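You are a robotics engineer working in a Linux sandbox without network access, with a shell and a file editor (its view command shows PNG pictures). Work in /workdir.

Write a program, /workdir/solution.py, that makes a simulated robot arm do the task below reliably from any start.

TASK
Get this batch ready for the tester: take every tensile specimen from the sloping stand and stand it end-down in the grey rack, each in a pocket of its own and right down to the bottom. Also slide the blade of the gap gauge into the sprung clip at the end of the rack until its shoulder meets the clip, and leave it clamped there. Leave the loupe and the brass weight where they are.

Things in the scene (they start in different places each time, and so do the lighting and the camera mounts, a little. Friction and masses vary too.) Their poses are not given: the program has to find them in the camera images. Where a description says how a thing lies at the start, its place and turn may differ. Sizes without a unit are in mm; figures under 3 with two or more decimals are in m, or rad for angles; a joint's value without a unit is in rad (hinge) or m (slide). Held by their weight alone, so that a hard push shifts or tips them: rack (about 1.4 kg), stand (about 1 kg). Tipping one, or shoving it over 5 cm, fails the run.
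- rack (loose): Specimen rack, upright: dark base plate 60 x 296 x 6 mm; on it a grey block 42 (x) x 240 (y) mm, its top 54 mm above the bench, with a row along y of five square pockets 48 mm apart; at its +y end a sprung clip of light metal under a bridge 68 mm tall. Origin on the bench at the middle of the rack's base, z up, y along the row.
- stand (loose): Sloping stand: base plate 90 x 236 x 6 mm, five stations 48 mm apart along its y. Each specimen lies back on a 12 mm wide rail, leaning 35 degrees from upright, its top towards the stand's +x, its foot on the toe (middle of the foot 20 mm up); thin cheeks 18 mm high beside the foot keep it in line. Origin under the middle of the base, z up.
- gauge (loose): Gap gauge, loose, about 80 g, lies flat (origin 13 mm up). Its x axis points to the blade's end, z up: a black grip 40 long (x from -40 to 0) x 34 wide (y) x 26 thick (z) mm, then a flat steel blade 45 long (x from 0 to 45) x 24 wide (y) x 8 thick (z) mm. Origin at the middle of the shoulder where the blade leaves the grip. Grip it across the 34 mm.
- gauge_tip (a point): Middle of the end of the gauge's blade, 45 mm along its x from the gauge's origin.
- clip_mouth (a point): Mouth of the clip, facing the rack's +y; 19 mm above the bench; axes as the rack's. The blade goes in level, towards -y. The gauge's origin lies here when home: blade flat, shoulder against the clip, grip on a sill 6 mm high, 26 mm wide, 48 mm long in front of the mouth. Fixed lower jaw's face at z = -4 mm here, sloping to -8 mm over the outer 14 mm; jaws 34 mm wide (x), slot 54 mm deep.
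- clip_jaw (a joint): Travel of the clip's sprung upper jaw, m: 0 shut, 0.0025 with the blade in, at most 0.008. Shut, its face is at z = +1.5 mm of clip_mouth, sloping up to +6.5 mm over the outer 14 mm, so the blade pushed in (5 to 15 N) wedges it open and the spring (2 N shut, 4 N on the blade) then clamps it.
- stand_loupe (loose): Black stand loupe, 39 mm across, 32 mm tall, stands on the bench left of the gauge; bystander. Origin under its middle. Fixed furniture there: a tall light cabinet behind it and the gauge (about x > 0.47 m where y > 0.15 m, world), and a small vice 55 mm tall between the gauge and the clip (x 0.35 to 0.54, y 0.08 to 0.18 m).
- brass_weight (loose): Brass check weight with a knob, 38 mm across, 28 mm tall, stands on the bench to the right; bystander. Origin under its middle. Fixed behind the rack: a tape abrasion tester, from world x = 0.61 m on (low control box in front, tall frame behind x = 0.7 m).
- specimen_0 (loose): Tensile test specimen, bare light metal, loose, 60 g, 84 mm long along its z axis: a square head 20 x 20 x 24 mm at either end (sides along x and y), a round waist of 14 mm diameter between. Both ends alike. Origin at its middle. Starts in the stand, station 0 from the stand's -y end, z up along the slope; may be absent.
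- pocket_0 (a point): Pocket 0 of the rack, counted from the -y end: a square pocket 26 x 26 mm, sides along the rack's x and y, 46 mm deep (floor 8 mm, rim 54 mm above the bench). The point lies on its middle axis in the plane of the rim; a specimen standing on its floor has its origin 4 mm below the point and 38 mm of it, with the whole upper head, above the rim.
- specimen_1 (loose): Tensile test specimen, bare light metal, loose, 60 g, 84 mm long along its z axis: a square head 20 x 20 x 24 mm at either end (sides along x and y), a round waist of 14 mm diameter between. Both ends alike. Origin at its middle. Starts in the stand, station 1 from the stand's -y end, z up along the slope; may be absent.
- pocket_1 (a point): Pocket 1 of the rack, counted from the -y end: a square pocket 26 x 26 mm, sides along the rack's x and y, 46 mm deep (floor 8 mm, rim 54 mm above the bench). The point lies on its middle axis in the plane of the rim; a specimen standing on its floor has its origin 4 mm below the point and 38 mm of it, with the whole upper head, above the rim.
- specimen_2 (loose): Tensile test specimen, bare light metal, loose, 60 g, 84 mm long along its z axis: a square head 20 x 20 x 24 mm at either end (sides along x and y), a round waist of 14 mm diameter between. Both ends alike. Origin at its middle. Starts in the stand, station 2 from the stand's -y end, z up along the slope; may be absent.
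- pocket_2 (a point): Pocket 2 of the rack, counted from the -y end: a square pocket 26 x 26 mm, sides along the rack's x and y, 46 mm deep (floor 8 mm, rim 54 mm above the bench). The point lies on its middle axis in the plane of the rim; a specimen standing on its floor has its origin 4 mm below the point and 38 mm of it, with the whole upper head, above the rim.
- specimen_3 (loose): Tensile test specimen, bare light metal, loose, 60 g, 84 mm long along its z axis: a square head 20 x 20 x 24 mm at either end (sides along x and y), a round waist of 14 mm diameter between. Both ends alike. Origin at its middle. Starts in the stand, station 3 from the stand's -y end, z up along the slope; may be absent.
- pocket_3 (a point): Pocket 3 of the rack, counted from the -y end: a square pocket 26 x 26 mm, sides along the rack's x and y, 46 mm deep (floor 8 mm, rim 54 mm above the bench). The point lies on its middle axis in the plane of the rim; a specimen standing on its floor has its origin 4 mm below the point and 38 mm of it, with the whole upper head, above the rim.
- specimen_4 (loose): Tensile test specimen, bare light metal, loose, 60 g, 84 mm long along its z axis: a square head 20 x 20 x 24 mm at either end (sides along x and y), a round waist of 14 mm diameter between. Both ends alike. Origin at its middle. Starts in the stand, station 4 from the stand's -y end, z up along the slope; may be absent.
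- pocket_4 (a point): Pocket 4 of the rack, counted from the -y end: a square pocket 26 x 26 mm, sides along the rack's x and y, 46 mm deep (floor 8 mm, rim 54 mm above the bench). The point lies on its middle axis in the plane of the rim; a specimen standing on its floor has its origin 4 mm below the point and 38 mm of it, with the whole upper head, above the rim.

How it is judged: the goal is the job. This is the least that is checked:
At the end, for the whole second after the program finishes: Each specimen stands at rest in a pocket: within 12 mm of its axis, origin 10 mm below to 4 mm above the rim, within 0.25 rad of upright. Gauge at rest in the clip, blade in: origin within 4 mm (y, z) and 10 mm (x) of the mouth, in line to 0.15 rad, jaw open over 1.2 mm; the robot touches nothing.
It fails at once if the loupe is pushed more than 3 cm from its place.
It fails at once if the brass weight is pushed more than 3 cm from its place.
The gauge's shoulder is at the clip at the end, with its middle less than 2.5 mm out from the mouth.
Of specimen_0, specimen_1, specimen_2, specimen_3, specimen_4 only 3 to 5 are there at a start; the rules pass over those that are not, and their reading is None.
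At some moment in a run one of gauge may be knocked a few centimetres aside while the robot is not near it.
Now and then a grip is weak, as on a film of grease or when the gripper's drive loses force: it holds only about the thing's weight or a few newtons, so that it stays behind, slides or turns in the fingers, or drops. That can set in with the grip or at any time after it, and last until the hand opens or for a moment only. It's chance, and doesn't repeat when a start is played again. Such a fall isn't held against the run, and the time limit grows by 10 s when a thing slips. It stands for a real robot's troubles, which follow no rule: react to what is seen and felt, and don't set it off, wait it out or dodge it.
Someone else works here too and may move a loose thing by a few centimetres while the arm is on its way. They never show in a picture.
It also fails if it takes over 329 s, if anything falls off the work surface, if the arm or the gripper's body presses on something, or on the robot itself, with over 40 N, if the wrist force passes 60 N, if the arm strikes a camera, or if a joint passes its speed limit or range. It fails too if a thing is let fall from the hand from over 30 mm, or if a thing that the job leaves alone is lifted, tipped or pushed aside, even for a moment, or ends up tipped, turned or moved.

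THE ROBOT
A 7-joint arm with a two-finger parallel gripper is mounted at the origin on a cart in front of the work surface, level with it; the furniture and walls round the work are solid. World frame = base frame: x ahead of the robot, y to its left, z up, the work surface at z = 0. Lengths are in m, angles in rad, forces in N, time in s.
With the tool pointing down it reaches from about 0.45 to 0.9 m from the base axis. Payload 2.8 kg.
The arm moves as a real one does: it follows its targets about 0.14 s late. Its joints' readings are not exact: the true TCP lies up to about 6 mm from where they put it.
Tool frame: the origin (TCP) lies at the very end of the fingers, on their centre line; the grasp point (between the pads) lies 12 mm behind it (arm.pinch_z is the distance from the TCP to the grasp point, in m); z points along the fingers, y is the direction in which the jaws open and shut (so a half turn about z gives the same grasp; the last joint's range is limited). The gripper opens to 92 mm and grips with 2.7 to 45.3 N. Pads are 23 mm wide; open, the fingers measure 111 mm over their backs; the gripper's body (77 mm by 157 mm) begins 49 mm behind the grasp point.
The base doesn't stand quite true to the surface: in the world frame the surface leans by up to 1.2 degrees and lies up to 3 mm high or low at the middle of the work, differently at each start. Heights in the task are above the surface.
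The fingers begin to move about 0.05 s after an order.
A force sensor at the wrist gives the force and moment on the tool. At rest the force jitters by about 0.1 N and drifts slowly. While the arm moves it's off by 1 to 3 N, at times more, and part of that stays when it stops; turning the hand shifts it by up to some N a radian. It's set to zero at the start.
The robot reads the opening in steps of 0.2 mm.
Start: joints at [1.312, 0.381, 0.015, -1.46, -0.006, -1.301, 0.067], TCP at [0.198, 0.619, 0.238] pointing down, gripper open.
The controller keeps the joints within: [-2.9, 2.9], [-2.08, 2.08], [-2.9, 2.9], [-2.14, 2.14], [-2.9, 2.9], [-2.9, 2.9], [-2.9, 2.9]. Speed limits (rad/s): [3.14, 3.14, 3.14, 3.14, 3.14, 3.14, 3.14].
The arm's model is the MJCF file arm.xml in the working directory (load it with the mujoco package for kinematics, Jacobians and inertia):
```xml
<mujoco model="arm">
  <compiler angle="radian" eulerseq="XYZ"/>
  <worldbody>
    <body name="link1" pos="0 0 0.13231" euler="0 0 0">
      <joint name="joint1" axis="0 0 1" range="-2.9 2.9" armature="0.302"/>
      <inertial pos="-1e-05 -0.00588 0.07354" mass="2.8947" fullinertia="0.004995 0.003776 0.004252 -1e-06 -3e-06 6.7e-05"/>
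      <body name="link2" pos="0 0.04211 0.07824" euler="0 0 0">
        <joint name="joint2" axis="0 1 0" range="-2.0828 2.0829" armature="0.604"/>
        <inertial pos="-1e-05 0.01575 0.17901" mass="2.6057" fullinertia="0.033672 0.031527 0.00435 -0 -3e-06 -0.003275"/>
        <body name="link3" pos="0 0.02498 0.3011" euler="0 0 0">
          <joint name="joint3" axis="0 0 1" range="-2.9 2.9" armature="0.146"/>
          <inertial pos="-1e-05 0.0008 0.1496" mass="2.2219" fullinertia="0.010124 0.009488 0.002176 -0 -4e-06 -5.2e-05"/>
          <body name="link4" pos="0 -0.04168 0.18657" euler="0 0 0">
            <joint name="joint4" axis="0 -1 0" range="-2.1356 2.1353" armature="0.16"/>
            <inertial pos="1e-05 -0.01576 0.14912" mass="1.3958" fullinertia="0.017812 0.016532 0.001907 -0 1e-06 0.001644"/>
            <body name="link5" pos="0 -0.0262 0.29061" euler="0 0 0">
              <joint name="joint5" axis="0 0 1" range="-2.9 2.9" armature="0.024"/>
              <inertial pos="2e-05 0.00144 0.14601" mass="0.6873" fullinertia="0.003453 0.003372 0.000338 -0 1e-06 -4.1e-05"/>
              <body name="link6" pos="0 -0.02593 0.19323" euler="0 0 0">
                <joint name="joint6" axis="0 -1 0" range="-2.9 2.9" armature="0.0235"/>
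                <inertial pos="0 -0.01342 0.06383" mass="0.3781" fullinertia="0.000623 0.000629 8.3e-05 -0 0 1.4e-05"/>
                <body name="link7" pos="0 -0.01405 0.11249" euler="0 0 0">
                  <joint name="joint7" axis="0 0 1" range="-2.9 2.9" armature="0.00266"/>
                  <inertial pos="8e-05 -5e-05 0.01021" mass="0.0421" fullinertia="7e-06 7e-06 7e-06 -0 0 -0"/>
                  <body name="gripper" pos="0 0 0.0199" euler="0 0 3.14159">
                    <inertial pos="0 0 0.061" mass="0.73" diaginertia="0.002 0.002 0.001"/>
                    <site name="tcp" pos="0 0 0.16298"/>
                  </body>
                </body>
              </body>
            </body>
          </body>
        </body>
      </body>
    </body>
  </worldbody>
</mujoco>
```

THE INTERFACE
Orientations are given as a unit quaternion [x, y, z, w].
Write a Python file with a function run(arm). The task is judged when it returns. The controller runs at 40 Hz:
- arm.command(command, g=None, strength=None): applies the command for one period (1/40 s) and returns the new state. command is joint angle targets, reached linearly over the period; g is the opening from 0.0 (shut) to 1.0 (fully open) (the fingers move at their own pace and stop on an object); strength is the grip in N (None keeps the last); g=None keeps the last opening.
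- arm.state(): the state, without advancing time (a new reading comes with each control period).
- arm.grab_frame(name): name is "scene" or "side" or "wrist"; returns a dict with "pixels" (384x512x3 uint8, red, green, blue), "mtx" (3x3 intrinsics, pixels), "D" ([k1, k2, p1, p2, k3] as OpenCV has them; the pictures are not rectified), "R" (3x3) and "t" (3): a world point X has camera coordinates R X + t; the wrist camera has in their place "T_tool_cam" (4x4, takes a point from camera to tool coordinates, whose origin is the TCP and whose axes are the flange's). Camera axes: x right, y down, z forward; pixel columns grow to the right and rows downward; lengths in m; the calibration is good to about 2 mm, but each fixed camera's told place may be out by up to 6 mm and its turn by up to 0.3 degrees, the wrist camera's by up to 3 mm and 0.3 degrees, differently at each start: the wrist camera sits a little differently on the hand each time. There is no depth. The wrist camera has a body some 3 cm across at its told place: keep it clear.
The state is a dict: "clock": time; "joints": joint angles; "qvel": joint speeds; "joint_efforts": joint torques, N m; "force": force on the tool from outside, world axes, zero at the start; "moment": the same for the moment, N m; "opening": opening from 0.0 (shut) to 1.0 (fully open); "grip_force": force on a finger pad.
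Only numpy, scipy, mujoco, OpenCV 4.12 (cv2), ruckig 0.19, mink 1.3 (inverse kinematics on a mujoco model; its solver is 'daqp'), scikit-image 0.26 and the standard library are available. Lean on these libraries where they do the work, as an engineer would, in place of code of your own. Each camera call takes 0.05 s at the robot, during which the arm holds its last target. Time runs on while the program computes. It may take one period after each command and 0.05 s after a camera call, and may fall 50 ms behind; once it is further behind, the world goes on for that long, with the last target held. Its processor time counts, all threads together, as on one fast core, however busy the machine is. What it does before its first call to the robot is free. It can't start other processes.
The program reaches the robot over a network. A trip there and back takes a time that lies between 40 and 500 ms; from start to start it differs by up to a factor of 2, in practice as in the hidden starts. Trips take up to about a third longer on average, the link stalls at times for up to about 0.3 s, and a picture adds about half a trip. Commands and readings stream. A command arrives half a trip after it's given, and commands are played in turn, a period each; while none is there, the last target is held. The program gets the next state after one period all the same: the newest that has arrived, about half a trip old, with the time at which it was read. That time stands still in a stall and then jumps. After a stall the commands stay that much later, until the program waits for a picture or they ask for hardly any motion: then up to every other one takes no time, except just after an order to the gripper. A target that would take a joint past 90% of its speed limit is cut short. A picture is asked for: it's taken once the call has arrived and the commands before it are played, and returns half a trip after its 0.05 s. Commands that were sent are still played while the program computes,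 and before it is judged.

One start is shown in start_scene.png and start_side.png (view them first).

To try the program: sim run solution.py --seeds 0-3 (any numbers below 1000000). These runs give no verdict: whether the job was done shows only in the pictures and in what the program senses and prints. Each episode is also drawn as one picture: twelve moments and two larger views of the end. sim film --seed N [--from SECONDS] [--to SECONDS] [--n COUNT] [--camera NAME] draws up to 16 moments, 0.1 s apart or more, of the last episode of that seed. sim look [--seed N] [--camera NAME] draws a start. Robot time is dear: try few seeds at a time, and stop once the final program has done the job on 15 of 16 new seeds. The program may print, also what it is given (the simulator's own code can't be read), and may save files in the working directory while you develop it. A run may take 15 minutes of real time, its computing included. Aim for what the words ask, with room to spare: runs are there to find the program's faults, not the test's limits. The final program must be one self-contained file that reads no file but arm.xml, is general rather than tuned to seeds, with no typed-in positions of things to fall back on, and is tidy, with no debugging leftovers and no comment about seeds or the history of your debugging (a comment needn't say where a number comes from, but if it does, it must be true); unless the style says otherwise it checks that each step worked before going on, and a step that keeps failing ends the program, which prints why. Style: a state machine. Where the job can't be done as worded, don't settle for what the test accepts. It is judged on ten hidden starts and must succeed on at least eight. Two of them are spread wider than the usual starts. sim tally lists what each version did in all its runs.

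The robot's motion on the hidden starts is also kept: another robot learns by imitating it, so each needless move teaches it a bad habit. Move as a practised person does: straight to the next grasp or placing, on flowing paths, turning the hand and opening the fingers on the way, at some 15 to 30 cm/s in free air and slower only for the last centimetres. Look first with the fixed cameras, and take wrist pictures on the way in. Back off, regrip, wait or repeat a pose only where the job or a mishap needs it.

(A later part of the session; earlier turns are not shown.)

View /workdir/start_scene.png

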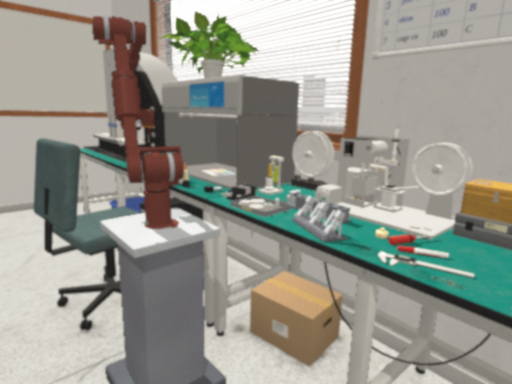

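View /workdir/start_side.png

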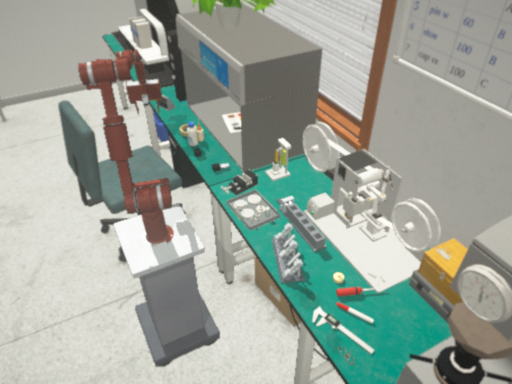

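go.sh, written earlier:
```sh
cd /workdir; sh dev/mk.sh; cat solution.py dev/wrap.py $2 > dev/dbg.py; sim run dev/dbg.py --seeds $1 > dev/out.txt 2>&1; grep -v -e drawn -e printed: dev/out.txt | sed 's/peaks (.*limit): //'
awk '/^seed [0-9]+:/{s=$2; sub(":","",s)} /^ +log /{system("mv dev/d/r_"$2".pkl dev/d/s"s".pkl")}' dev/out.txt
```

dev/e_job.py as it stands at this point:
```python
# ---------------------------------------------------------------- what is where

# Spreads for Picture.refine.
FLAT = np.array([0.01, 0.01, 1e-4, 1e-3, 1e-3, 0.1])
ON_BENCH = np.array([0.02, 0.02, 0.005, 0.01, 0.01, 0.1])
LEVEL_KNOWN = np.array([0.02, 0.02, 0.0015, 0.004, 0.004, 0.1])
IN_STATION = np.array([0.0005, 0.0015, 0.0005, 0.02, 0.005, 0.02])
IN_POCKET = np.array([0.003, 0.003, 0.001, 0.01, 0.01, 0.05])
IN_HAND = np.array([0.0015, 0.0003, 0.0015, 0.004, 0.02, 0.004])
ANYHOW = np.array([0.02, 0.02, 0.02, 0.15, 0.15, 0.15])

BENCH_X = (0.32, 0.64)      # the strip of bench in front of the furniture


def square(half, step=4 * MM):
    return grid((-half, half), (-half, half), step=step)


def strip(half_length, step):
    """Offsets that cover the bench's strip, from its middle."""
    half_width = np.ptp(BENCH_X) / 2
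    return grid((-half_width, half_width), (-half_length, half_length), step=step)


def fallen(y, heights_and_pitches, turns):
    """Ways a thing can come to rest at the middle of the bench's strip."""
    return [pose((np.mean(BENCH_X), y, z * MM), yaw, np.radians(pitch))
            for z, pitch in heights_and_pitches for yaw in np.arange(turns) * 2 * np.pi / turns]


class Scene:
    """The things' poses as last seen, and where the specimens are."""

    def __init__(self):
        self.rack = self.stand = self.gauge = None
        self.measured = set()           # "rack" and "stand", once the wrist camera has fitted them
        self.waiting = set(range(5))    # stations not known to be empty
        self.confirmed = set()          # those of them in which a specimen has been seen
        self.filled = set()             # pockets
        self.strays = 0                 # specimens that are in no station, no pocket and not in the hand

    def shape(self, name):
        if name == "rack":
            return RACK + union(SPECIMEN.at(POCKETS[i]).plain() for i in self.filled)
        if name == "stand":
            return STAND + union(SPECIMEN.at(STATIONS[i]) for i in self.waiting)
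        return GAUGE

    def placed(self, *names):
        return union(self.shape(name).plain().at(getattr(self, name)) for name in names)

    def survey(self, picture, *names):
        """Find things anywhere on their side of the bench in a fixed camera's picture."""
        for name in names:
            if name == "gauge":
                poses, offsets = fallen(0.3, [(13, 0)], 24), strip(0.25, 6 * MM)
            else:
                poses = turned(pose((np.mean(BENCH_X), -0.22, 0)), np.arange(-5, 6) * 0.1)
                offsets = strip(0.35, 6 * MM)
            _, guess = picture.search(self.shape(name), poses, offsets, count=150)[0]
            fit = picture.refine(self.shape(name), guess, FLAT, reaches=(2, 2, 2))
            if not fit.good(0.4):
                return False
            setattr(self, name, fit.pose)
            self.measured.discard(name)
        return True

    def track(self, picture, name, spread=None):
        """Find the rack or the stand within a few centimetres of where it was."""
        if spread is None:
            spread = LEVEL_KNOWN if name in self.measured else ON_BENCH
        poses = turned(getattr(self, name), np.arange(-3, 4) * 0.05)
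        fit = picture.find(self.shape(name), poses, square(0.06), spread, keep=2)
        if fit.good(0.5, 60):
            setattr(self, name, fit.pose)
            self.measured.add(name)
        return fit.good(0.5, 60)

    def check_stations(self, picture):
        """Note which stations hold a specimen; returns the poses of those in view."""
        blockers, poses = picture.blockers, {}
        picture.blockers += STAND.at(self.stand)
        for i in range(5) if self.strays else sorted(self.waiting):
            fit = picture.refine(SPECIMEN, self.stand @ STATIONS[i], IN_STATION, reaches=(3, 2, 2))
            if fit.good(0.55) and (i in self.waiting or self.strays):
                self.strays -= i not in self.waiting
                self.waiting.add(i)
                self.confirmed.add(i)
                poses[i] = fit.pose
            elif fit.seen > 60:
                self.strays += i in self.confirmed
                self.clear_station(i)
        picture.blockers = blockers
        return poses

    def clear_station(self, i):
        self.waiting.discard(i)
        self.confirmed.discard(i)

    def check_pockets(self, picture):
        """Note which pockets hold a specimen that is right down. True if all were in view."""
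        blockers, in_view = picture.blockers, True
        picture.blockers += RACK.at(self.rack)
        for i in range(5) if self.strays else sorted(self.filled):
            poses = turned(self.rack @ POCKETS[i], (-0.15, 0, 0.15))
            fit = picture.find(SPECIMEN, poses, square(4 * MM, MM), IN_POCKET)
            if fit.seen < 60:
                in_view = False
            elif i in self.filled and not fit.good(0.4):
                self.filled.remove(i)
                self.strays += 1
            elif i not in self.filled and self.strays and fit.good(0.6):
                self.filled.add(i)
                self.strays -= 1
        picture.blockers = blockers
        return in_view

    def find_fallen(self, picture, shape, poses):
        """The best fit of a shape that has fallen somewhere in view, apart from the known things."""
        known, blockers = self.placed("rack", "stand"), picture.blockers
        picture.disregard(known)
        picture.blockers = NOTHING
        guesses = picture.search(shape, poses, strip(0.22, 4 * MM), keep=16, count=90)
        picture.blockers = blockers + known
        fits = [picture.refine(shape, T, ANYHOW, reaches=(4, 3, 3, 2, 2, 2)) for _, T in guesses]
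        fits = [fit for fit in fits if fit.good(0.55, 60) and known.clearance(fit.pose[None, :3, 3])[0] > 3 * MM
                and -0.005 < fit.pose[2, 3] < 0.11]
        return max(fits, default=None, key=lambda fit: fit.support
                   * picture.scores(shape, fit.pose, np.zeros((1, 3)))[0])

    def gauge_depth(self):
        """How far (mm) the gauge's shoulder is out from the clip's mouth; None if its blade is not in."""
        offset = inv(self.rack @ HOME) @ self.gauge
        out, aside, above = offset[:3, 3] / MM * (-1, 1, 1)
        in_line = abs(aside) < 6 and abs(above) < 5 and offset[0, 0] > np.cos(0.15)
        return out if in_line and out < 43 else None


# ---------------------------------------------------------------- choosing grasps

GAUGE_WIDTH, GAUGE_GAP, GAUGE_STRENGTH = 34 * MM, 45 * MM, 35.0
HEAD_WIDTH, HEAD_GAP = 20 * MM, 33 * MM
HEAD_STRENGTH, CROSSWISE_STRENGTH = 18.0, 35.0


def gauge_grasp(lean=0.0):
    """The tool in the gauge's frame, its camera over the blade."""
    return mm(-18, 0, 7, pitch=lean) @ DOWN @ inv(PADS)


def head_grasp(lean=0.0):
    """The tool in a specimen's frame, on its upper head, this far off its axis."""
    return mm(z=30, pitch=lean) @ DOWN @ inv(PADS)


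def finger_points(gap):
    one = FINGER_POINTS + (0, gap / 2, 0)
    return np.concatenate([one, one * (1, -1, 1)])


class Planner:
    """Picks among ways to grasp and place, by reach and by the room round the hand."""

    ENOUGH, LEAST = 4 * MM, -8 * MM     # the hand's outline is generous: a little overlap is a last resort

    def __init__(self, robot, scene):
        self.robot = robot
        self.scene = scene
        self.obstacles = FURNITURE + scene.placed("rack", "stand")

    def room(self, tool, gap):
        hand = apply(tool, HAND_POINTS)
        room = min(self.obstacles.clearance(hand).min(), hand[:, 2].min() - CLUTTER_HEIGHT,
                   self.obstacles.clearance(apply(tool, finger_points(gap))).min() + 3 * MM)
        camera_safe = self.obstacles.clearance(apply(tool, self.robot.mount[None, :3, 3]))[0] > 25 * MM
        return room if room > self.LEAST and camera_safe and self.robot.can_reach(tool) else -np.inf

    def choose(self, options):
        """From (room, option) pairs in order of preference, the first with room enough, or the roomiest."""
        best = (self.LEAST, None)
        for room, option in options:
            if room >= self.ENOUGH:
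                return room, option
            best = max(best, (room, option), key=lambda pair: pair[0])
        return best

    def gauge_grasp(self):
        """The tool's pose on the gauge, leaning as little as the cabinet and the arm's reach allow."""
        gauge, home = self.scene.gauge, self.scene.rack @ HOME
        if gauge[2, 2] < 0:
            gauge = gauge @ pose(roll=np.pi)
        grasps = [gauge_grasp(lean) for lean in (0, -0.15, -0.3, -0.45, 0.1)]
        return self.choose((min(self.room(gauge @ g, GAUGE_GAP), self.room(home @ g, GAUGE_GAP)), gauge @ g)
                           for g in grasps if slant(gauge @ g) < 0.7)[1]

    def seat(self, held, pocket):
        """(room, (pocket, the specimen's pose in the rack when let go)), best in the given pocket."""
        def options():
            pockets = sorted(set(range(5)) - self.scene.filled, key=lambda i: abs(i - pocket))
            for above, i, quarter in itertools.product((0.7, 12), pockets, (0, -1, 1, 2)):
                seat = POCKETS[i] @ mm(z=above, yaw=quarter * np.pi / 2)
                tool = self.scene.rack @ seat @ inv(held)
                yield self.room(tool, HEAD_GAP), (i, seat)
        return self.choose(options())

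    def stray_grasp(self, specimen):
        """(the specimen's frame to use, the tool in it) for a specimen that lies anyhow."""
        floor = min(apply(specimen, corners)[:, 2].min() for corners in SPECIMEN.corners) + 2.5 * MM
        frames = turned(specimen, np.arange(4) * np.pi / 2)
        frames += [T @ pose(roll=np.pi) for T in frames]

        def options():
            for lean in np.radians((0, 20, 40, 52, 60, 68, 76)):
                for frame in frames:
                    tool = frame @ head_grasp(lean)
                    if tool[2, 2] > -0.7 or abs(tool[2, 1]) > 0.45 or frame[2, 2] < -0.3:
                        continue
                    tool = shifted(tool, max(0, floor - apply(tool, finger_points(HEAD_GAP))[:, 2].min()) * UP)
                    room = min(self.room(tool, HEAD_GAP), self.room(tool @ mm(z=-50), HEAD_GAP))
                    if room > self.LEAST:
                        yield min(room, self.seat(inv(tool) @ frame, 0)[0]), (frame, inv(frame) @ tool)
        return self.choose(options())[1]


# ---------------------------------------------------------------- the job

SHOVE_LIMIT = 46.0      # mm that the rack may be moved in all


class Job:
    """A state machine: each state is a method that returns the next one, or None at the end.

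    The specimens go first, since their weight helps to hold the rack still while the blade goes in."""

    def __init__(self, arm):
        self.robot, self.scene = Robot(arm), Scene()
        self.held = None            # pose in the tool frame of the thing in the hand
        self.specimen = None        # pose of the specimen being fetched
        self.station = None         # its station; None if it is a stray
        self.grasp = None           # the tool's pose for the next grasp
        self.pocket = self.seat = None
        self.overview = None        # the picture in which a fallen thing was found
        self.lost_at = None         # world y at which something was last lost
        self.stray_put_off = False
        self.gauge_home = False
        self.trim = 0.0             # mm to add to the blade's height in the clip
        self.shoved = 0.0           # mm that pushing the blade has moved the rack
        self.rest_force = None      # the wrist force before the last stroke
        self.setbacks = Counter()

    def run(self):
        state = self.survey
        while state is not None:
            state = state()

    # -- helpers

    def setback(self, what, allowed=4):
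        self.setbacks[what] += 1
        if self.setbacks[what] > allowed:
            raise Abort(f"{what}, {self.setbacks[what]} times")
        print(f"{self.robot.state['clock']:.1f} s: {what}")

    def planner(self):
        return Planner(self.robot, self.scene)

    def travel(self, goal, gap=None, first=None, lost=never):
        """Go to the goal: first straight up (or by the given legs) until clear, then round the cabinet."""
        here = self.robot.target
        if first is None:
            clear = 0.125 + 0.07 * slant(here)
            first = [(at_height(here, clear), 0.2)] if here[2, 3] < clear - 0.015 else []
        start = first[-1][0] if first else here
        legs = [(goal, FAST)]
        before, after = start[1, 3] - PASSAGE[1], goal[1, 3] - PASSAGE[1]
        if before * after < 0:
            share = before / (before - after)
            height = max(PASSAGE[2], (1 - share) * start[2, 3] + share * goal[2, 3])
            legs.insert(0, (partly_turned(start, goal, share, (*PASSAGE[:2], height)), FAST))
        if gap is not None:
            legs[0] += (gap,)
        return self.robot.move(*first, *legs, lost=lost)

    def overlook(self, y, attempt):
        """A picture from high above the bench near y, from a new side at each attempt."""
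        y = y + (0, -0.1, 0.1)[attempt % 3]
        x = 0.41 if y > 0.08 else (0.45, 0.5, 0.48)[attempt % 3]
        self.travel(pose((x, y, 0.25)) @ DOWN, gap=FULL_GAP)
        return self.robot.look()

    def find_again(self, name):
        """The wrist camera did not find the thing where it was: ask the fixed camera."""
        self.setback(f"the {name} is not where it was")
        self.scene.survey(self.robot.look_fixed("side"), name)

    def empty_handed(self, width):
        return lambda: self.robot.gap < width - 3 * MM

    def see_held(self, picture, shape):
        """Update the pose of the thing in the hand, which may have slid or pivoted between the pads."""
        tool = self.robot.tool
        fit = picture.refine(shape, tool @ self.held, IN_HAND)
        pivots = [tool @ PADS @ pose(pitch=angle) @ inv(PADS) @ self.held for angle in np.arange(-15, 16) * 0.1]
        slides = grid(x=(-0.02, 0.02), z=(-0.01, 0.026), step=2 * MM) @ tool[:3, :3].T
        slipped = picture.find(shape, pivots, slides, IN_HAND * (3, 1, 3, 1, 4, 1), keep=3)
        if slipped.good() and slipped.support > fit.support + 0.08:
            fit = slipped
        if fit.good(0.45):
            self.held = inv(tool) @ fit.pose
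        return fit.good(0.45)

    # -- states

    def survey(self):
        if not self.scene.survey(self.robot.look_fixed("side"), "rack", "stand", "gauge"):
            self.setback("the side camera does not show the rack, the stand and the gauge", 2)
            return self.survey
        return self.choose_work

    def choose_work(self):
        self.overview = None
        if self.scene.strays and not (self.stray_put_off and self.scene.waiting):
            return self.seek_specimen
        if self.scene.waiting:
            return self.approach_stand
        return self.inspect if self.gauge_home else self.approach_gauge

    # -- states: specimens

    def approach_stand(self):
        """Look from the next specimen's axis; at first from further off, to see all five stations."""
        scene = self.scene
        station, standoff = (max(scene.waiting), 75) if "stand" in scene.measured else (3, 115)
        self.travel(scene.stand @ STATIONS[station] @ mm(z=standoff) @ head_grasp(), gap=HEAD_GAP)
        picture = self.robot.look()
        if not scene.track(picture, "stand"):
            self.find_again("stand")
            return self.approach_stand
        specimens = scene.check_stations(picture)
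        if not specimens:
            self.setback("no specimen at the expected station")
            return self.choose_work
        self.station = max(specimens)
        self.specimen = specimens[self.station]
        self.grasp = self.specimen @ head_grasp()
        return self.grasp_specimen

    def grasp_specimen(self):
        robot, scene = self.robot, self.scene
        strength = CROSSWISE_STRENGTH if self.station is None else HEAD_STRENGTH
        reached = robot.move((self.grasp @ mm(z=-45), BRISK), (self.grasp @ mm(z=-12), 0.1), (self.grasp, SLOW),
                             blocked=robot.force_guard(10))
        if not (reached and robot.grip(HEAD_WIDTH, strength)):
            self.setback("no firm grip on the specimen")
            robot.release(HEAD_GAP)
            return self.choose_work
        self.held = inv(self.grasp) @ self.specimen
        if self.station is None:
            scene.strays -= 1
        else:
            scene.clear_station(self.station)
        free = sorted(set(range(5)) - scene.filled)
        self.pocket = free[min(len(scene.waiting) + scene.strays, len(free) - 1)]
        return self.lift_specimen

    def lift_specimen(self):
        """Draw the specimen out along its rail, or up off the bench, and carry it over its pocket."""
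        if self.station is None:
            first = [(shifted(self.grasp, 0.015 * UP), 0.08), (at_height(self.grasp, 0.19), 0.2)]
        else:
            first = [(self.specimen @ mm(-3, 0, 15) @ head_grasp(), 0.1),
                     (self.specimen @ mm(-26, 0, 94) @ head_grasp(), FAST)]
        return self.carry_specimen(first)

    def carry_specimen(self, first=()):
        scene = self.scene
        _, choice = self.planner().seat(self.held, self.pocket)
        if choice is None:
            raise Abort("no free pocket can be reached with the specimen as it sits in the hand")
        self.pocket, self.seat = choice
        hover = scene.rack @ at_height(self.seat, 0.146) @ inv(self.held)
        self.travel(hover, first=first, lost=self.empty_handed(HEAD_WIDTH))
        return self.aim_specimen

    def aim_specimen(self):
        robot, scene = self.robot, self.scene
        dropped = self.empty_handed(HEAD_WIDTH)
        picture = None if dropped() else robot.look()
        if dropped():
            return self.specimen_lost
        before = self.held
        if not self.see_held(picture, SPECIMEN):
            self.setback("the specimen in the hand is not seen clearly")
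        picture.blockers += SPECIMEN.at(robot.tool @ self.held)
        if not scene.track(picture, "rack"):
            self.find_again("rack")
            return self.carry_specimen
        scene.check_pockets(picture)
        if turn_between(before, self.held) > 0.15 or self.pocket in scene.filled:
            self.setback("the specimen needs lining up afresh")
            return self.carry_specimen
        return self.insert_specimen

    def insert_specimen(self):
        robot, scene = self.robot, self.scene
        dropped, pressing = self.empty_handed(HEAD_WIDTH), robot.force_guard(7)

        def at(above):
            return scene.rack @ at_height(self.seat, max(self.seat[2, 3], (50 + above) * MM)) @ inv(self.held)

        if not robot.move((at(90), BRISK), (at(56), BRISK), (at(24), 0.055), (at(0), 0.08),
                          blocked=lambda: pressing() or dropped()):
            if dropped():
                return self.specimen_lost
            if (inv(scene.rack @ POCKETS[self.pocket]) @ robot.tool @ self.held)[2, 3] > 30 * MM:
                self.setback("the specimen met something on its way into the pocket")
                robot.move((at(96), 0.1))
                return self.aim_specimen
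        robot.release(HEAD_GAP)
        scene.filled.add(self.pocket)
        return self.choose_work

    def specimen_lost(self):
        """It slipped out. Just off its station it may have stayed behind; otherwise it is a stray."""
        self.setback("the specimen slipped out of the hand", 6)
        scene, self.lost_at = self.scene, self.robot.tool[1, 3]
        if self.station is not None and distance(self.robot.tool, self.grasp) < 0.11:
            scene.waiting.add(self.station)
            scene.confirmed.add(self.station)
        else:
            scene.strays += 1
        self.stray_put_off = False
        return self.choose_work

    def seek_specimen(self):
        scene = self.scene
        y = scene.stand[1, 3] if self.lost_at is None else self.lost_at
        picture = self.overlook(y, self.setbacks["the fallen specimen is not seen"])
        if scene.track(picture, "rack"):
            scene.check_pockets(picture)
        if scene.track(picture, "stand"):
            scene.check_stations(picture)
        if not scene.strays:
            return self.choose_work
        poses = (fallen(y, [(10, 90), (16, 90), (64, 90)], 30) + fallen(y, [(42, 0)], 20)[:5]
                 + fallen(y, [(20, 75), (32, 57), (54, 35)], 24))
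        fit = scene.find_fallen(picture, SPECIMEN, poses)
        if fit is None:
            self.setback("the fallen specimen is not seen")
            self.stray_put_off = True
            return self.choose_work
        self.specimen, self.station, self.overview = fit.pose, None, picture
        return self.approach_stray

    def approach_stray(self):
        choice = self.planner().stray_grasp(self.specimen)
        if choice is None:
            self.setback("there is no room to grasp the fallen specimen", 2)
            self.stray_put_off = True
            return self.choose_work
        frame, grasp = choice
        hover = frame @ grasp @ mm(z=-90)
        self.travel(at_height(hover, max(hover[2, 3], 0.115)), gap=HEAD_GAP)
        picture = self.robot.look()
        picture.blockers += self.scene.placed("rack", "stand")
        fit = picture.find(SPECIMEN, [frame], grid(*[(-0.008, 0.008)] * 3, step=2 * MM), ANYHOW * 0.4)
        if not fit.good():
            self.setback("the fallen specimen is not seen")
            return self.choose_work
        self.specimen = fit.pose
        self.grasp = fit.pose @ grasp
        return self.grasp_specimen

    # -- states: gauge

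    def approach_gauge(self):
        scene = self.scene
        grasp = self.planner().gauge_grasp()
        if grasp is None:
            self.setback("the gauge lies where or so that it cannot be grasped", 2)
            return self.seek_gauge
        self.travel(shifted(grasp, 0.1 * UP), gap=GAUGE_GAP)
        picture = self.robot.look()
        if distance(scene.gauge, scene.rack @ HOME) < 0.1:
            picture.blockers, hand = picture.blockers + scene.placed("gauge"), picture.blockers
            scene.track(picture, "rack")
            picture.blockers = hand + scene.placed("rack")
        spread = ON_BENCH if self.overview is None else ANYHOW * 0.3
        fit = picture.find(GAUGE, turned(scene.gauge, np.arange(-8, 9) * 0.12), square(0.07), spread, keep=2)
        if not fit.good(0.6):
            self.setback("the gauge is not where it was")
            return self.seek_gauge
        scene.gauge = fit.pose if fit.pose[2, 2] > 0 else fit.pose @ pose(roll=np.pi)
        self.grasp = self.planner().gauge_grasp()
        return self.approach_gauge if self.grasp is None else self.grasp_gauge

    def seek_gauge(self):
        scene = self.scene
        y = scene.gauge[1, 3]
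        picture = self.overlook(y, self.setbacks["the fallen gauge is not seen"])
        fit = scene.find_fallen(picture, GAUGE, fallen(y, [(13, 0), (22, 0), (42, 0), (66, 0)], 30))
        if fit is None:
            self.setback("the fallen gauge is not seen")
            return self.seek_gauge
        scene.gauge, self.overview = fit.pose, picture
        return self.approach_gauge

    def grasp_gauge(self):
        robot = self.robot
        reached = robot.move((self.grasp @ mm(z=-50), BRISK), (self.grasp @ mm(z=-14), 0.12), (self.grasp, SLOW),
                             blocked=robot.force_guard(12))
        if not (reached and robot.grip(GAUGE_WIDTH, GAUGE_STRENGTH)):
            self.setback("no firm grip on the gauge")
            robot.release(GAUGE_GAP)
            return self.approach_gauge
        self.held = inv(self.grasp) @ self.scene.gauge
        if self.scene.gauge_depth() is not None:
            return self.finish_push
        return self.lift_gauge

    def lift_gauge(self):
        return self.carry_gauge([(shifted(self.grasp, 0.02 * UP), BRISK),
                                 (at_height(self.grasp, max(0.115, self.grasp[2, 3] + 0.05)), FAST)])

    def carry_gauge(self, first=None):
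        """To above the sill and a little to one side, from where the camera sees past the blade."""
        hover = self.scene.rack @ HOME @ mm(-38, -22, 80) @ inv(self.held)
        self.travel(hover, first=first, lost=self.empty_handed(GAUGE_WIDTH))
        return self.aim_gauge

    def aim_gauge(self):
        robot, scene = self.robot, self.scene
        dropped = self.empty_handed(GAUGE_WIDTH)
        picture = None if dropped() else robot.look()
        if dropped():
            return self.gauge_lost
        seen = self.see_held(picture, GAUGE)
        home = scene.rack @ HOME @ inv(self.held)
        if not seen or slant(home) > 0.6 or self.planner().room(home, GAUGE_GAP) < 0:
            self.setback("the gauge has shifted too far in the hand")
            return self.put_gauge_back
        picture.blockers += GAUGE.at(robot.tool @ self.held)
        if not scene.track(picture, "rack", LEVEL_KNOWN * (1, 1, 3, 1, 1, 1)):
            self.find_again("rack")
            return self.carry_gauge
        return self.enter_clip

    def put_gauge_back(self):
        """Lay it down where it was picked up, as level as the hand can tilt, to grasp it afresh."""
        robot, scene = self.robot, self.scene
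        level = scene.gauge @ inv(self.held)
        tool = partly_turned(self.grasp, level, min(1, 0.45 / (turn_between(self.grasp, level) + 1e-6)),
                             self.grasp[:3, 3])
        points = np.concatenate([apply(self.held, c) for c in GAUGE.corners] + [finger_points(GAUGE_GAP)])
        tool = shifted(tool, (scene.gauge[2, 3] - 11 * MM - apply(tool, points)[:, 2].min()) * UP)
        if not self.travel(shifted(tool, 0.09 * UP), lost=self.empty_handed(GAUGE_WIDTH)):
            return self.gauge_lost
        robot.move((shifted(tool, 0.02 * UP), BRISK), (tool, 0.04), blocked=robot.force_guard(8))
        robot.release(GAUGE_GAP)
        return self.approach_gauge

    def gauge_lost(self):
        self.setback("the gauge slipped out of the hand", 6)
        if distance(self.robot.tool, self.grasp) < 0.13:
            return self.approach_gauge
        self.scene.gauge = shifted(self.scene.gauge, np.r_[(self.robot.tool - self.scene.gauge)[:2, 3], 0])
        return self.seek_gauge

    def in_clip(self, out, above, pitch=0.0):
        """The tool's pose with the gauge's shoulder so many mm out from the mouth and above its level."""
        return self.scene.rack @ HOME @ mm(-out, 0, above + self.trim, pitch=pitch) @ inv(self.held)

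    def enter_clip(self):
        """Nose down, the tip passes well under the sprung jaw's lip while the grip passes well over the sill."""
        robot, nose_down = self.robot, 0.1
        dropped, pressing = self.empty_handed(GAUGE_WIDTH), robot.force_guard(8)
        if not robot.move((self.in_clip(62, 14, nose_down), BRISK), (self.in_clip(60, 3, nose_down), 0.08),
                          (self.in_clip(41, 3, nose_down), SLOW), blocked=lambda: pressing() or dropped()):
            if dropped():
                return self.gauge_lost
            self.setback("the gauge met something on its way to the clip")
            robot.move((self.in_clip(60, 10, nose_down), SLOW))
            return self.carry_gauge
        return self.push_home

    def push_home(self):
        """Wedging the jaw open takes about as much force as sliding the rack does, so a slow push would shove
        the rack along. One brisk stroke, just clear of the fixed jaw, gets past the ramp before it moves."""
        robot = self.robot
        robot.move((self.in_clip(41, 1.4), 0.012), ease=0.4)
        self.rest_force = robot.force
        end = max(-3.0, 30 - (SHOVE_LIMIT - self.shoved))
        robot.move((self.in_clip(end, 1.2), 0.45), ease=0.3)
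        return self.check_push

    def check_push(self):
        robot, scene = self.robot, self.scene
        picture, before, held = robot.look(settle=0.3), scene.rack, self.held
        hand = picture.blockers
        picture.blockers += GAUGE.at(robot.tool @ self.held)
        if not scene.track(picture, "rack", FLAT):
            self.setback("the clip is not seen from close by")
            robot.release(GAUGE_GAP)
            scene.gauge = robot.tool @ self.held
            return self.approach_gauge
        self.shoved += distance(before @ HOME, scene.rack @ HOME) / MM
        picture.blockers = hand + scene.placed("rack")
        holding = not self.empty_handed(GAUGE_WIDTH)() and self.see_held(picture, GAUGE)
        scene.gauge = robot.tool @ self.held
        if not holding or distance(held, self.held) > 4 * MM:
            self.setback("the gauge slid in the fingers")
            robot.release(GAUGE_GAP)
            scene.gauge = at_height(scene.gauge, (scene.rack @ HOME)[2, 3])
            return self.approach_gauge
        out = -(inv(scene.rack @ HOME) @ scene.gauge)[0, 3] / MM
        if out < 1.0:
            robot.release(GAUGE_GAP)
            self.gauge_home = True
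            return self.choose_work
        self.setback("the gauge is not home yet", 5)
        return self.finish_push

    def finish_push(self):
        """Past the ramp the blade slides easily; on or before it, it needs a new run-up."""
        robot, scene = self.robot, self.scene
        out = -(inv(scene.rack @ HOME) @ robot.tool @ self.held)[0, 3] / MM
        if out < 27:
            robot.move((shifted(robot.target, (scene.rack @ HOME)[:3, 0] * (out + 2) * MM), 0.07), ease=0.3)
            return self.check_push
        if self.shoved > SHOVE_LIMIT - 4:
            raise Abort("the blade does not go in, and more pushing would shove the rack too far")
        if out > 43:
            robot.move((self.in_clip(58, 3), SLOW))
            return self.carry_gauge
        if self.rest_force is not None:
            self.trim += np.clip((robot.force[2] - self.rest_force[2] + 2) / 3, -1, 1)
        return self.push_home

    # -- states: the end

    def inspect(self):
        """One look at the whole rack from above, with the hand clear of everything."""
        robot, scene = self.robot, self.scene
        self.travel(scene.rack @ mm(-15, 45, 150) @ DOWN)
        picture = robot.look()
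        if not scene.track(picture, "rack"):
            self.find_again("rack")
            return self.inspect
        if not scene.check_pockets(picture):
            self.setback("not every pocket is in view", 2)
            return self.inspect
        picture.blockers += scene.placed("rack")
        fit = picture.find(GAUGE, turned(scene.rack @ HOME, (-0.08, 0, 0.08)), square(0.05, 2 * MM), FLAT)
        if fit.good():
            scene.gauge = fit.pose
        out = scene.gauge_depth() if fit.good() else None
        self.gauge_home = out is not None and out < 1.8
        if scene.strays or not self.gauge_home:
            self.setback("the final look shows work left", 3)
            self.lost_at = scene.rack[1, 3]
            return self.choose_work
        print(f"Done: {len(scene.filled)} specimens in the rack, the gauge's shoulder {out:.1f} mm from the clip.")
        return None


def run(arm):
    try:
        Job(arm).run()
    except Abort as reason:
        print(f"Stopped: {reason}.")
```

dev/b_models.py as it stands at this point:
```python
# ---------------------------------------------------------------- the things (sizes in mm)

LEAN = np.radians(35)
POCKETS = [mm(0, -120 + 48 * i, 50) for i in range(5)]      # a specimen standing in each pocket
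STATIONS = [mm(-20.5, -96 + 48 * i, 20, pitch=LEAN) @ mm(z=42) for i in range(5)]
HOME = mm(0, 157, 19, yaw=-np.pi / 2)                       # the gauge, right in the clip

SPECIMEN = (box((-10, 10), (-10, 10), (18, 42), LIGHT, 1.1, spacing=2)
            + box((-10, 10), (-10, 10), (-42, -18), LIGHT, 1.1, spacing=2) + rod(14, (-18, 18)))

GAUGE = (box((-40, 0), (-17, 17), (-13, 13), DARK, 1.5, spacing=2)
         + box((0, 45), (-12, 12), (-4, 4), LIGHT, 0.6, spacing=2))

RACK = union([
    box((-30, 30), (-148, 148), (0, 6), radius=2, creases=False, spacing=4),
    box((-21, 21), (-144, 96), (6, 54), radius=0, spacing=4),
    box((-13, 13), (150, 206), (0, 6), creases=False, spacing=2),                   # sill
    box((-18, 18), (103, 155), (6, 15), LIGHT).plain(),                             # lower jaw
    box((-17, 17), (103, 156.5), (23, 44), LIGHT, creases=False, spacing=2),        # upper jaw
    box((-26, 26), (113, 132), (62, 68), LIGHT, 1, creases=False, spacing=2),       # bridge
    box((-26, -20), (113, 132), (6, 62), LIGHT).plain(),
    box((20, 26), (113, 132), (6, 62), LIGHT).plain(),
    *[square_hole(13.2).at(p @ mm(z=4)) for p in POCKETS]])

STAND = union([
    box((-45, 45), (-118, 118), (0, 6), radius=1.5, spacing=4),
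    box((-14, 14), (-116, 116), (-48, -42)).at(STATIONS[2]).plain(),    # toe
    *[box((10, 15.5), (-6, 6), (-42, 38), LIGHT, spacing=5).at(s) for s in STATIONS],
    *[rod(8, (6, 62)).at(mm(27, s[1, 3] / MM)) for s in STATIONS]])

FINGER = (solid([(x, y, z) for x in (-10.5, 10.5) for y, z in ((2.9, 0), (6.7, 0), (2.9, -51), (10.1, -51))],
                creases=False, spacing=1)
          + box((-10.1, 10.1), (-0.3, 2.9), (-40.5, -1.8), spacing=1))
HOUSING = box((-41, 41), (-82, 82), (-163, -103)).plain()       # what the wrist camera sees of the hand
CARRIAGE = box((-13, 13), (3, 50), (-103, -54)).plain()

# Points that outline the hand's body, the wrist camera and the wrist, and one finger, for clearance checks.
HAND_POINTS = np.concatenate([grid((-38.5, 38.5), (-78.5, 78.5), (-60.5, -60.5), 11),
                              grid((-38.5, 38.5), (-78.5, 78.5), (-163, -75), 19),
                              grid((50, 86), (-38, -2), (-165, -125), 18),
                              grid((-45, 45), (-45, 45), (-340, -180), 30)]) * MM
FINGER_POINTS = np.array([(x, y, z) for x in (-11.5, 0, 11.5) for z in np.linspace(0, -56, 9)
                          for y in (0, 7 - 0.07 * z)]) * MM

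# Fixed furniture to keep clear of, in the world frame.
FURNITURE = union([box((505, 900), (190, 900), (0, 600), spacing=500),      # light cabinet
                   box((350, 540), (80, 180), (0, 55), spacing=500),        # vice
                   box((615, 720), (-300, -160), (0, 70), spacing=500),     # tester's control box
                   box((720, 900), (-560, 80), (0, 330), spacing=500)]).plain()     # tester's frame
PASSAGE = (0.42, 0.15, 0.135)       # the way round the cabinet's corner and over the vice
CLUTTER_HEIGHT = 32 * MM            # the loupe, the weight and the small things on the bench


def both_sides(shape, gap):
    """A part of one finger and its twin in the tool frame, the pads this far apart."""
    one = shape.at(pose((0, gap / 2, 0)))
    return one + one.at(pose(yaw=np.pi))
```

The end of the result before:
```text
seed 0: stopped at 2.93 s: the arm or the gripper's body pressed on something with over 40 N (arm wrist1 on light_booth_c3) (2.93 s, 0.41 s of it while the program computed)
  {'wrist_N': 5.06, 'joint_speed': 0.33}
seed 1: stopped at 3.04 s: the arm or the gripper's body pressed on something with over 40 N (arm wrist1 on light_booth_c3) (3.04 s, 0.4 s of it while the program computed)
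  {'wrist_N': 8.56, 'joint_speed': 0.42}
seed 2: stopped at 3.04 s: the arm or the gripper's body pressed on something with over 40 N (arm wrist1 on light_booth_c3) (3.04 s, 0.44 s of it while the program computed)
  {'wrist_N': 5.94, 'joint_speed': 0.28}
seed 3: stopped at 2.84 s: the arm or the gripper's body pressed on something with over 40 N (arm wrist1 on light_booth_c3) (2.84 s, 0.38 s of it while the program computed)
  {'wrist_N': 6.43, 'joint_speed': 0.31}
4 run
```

```bash
cd /workdir; python - <<'E'
s=open('dev/e_job.py').read()
s=s.replace('''            legs.insert(0, (partly_turned(start, goal, share, (*PASSAGE[:2], height)), FAST))
''','''            passage = to_coordinates(partly_turned(start, goal, share, (*PASSAGE[:2], height)))
            passage[4] = min(passage[4], 0)     # the wrist must not lean towards the cabinet
            legs.insert(0, (from_coordinates(passage), FAST))
''')
open('dev/e_job.py','w').write(s)
E
sed -i 's/PASSAGE = (0.42, 0.15, 0.135)/PASSAGE = (0.41, 0.13, 0.135)/' dev/b_models.py; sh dev/go.sh 0-3
```

```text
seed 0: ran (79.6 s, 3.82 s of it while the program computed)
  {'wrist_N': 10.99, 'joint_speed': 0.41}; upsets: ['gauge knocked at 63.1 s']
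    52.2 s: the gauge slid in the fingers
      push: shoved 1.7 gauge [0.2, -1.3, 0.0, -0.2, -0.0, -0.3] F [-1.4  1.5 -0.7]
    56.5 s: the gauge slid in the fingers
      push: shoved 2.3 gauge [0.9, -0.8, 0.0, 0.3, -0.2, -0.4] F [-0.9  2.8  7. ]
    60.9 s: the gauge slid in the fingers
      push: shoved 2.8 gauge [-13.9, -0.6, -0.1, -2.5, 80.7, -3.0] F [-2.   2.9  8.4]
    61.2 s: the gauge lies where or so that it cannot be grasped
    73.4 s: the gauge slid in the fingers
      push: shoved 3.8 gauge [0.8, -0.9, 0.0, -0.2, -0.0, -0.1] F [-0.  -0.3 -5.1]
    Stopped: the gauge slid in the fingers, 5 times.
    log 1799220151.035
seed 1: ran (105.97 s, 9.11 s of it while the program computed)
  {'wrist_N': 42.78, 'joint_speed': 0.46}; upsets: ['gauge knocked at 37.8 s']
    9.1 s: the specimen needs lining up afresh
    36.0 s: no firm grip on the specimen
    45.0 s: no firm grip on the specimen
    50.9 s: the fallen specimen is not seen
    65.5 s: no specimen at the expected station
    71.1 s: no firm grip on the specimen
    73.1 s: the fallen specimen is not seen
    86.7 s: the gauge slid in the fingers
      push: shoved 1.6 gauge [0.0, -0.4, -0.0, -0.4, 0.0, -0.2] F [ 0.3  2.6 -3. ]
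    91.2 s: the gauge slid in the fingers
      push: shoved 2.2 gauge [0.6, -0.1, -0.0, -0.5, -0.1, -0.2] F [0.2 3.4 5.7]
    95.6 s: the gauge slid in the fingers
      push: shoved 2.7 gauge [2.5, 0.1, -0.0, -0.4, -0.1, -0.2] F [ 0.9 -0.1  1.6]
    100.0 s: the gauge slid in the fingers
      push: shoved 3.6 gauge [0.7, 0.4, 0.0, -0.5, -0.2, -0.2] F [-0.  4.  6.]
    Stopped: the gauge slid in the fingers, 5 times.
    log 1799220181.770
seed 2: ran (61.03 s, 2.44 s of it while the program computed)
  {'wrist_N': 7.11, 'joint_speed': 0.7}; upsets: ['rack was moved 19 mm at 4.5 s']
    24.1 s: the specimen needs lining up afresh
    40.8 s: the gauge slid in the fingers
      push: shoved 2.6 gauge [-0.2, -1.7, 0.0, 0.2, -0.0, -0.2] F [-0.7  1.2 -4.8]
    45.5 s: the gauge slid in the fingers
      push: shoved 2.8 gauge [0.7, -1.5, 0.0, 1.2, -0.0, -0.4] F [-0.5  2.8  4.8]
    50.2 s: the gauge slid in the fingers
      push: shoved 3.3 gauge [0.4, -1.1, 0.0, 0.8, -0.0, -0.5] F [0.2 3.9 5.7]
    54.8 s: the gauge slid in the fingers
      push: shoved 3.6 gauge [0.8, -0.6, 0.0, 0.7, 0.1, -0.6] F [-1.4  4.4  6.5]
    Stopped: the gauge slid in the fingers, 5 times.
    log 1799220140.587
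seed 3: stopped at 88.01 s: the arm or the gripper's body pressed on something with over 40 N (arm wrist1 on light_booth_c4) (88.01 s, 3.48 s of it while the program computed)
  {'wrist_N': 11.4, 'joint_speed': 0.46}; upsets: ['rack was moved 25 mm at 3.6 s', 'gauge knocked at 61.3 s']
    23.5 s: the specimen slipped out of the hand
    45.2 s: the gauge slid in the fingers
      push: shoved 8.7 gauge [-6.4, -1.7, 0.1, -0.4, -0.0, -0.3] F [-0.5 -0.4 -2.8]
    49.9 s: the gauge slid in the fingers
      push: shoved 9.2 gauge [0.7, -1.5, 0.0, 0.9, -0.1, -0.8] F [-0.4  2.5 10. ]
    54.4 s: the gauge slid in the fingers
      push: shoved 9.5 gauge [1.1, -0.9, 0.0, 0.7, -0.3, -1.0] F [-2.4  1.1  8.4]
    59.0 s: the gauge slid in the fingers
      push: shoved 10.2 gauge [-8.7, 0.1, -0.0, -3.8, 73.4, -4.2] F [-0.8  0.   4.9]
    59.4 s: the gauge lies where or so that it cannot be grasped
    71.1 s: the gauge has shifted too far in the hand
    83.5 s: the gauge has shifted too far in the hand
4 run
```

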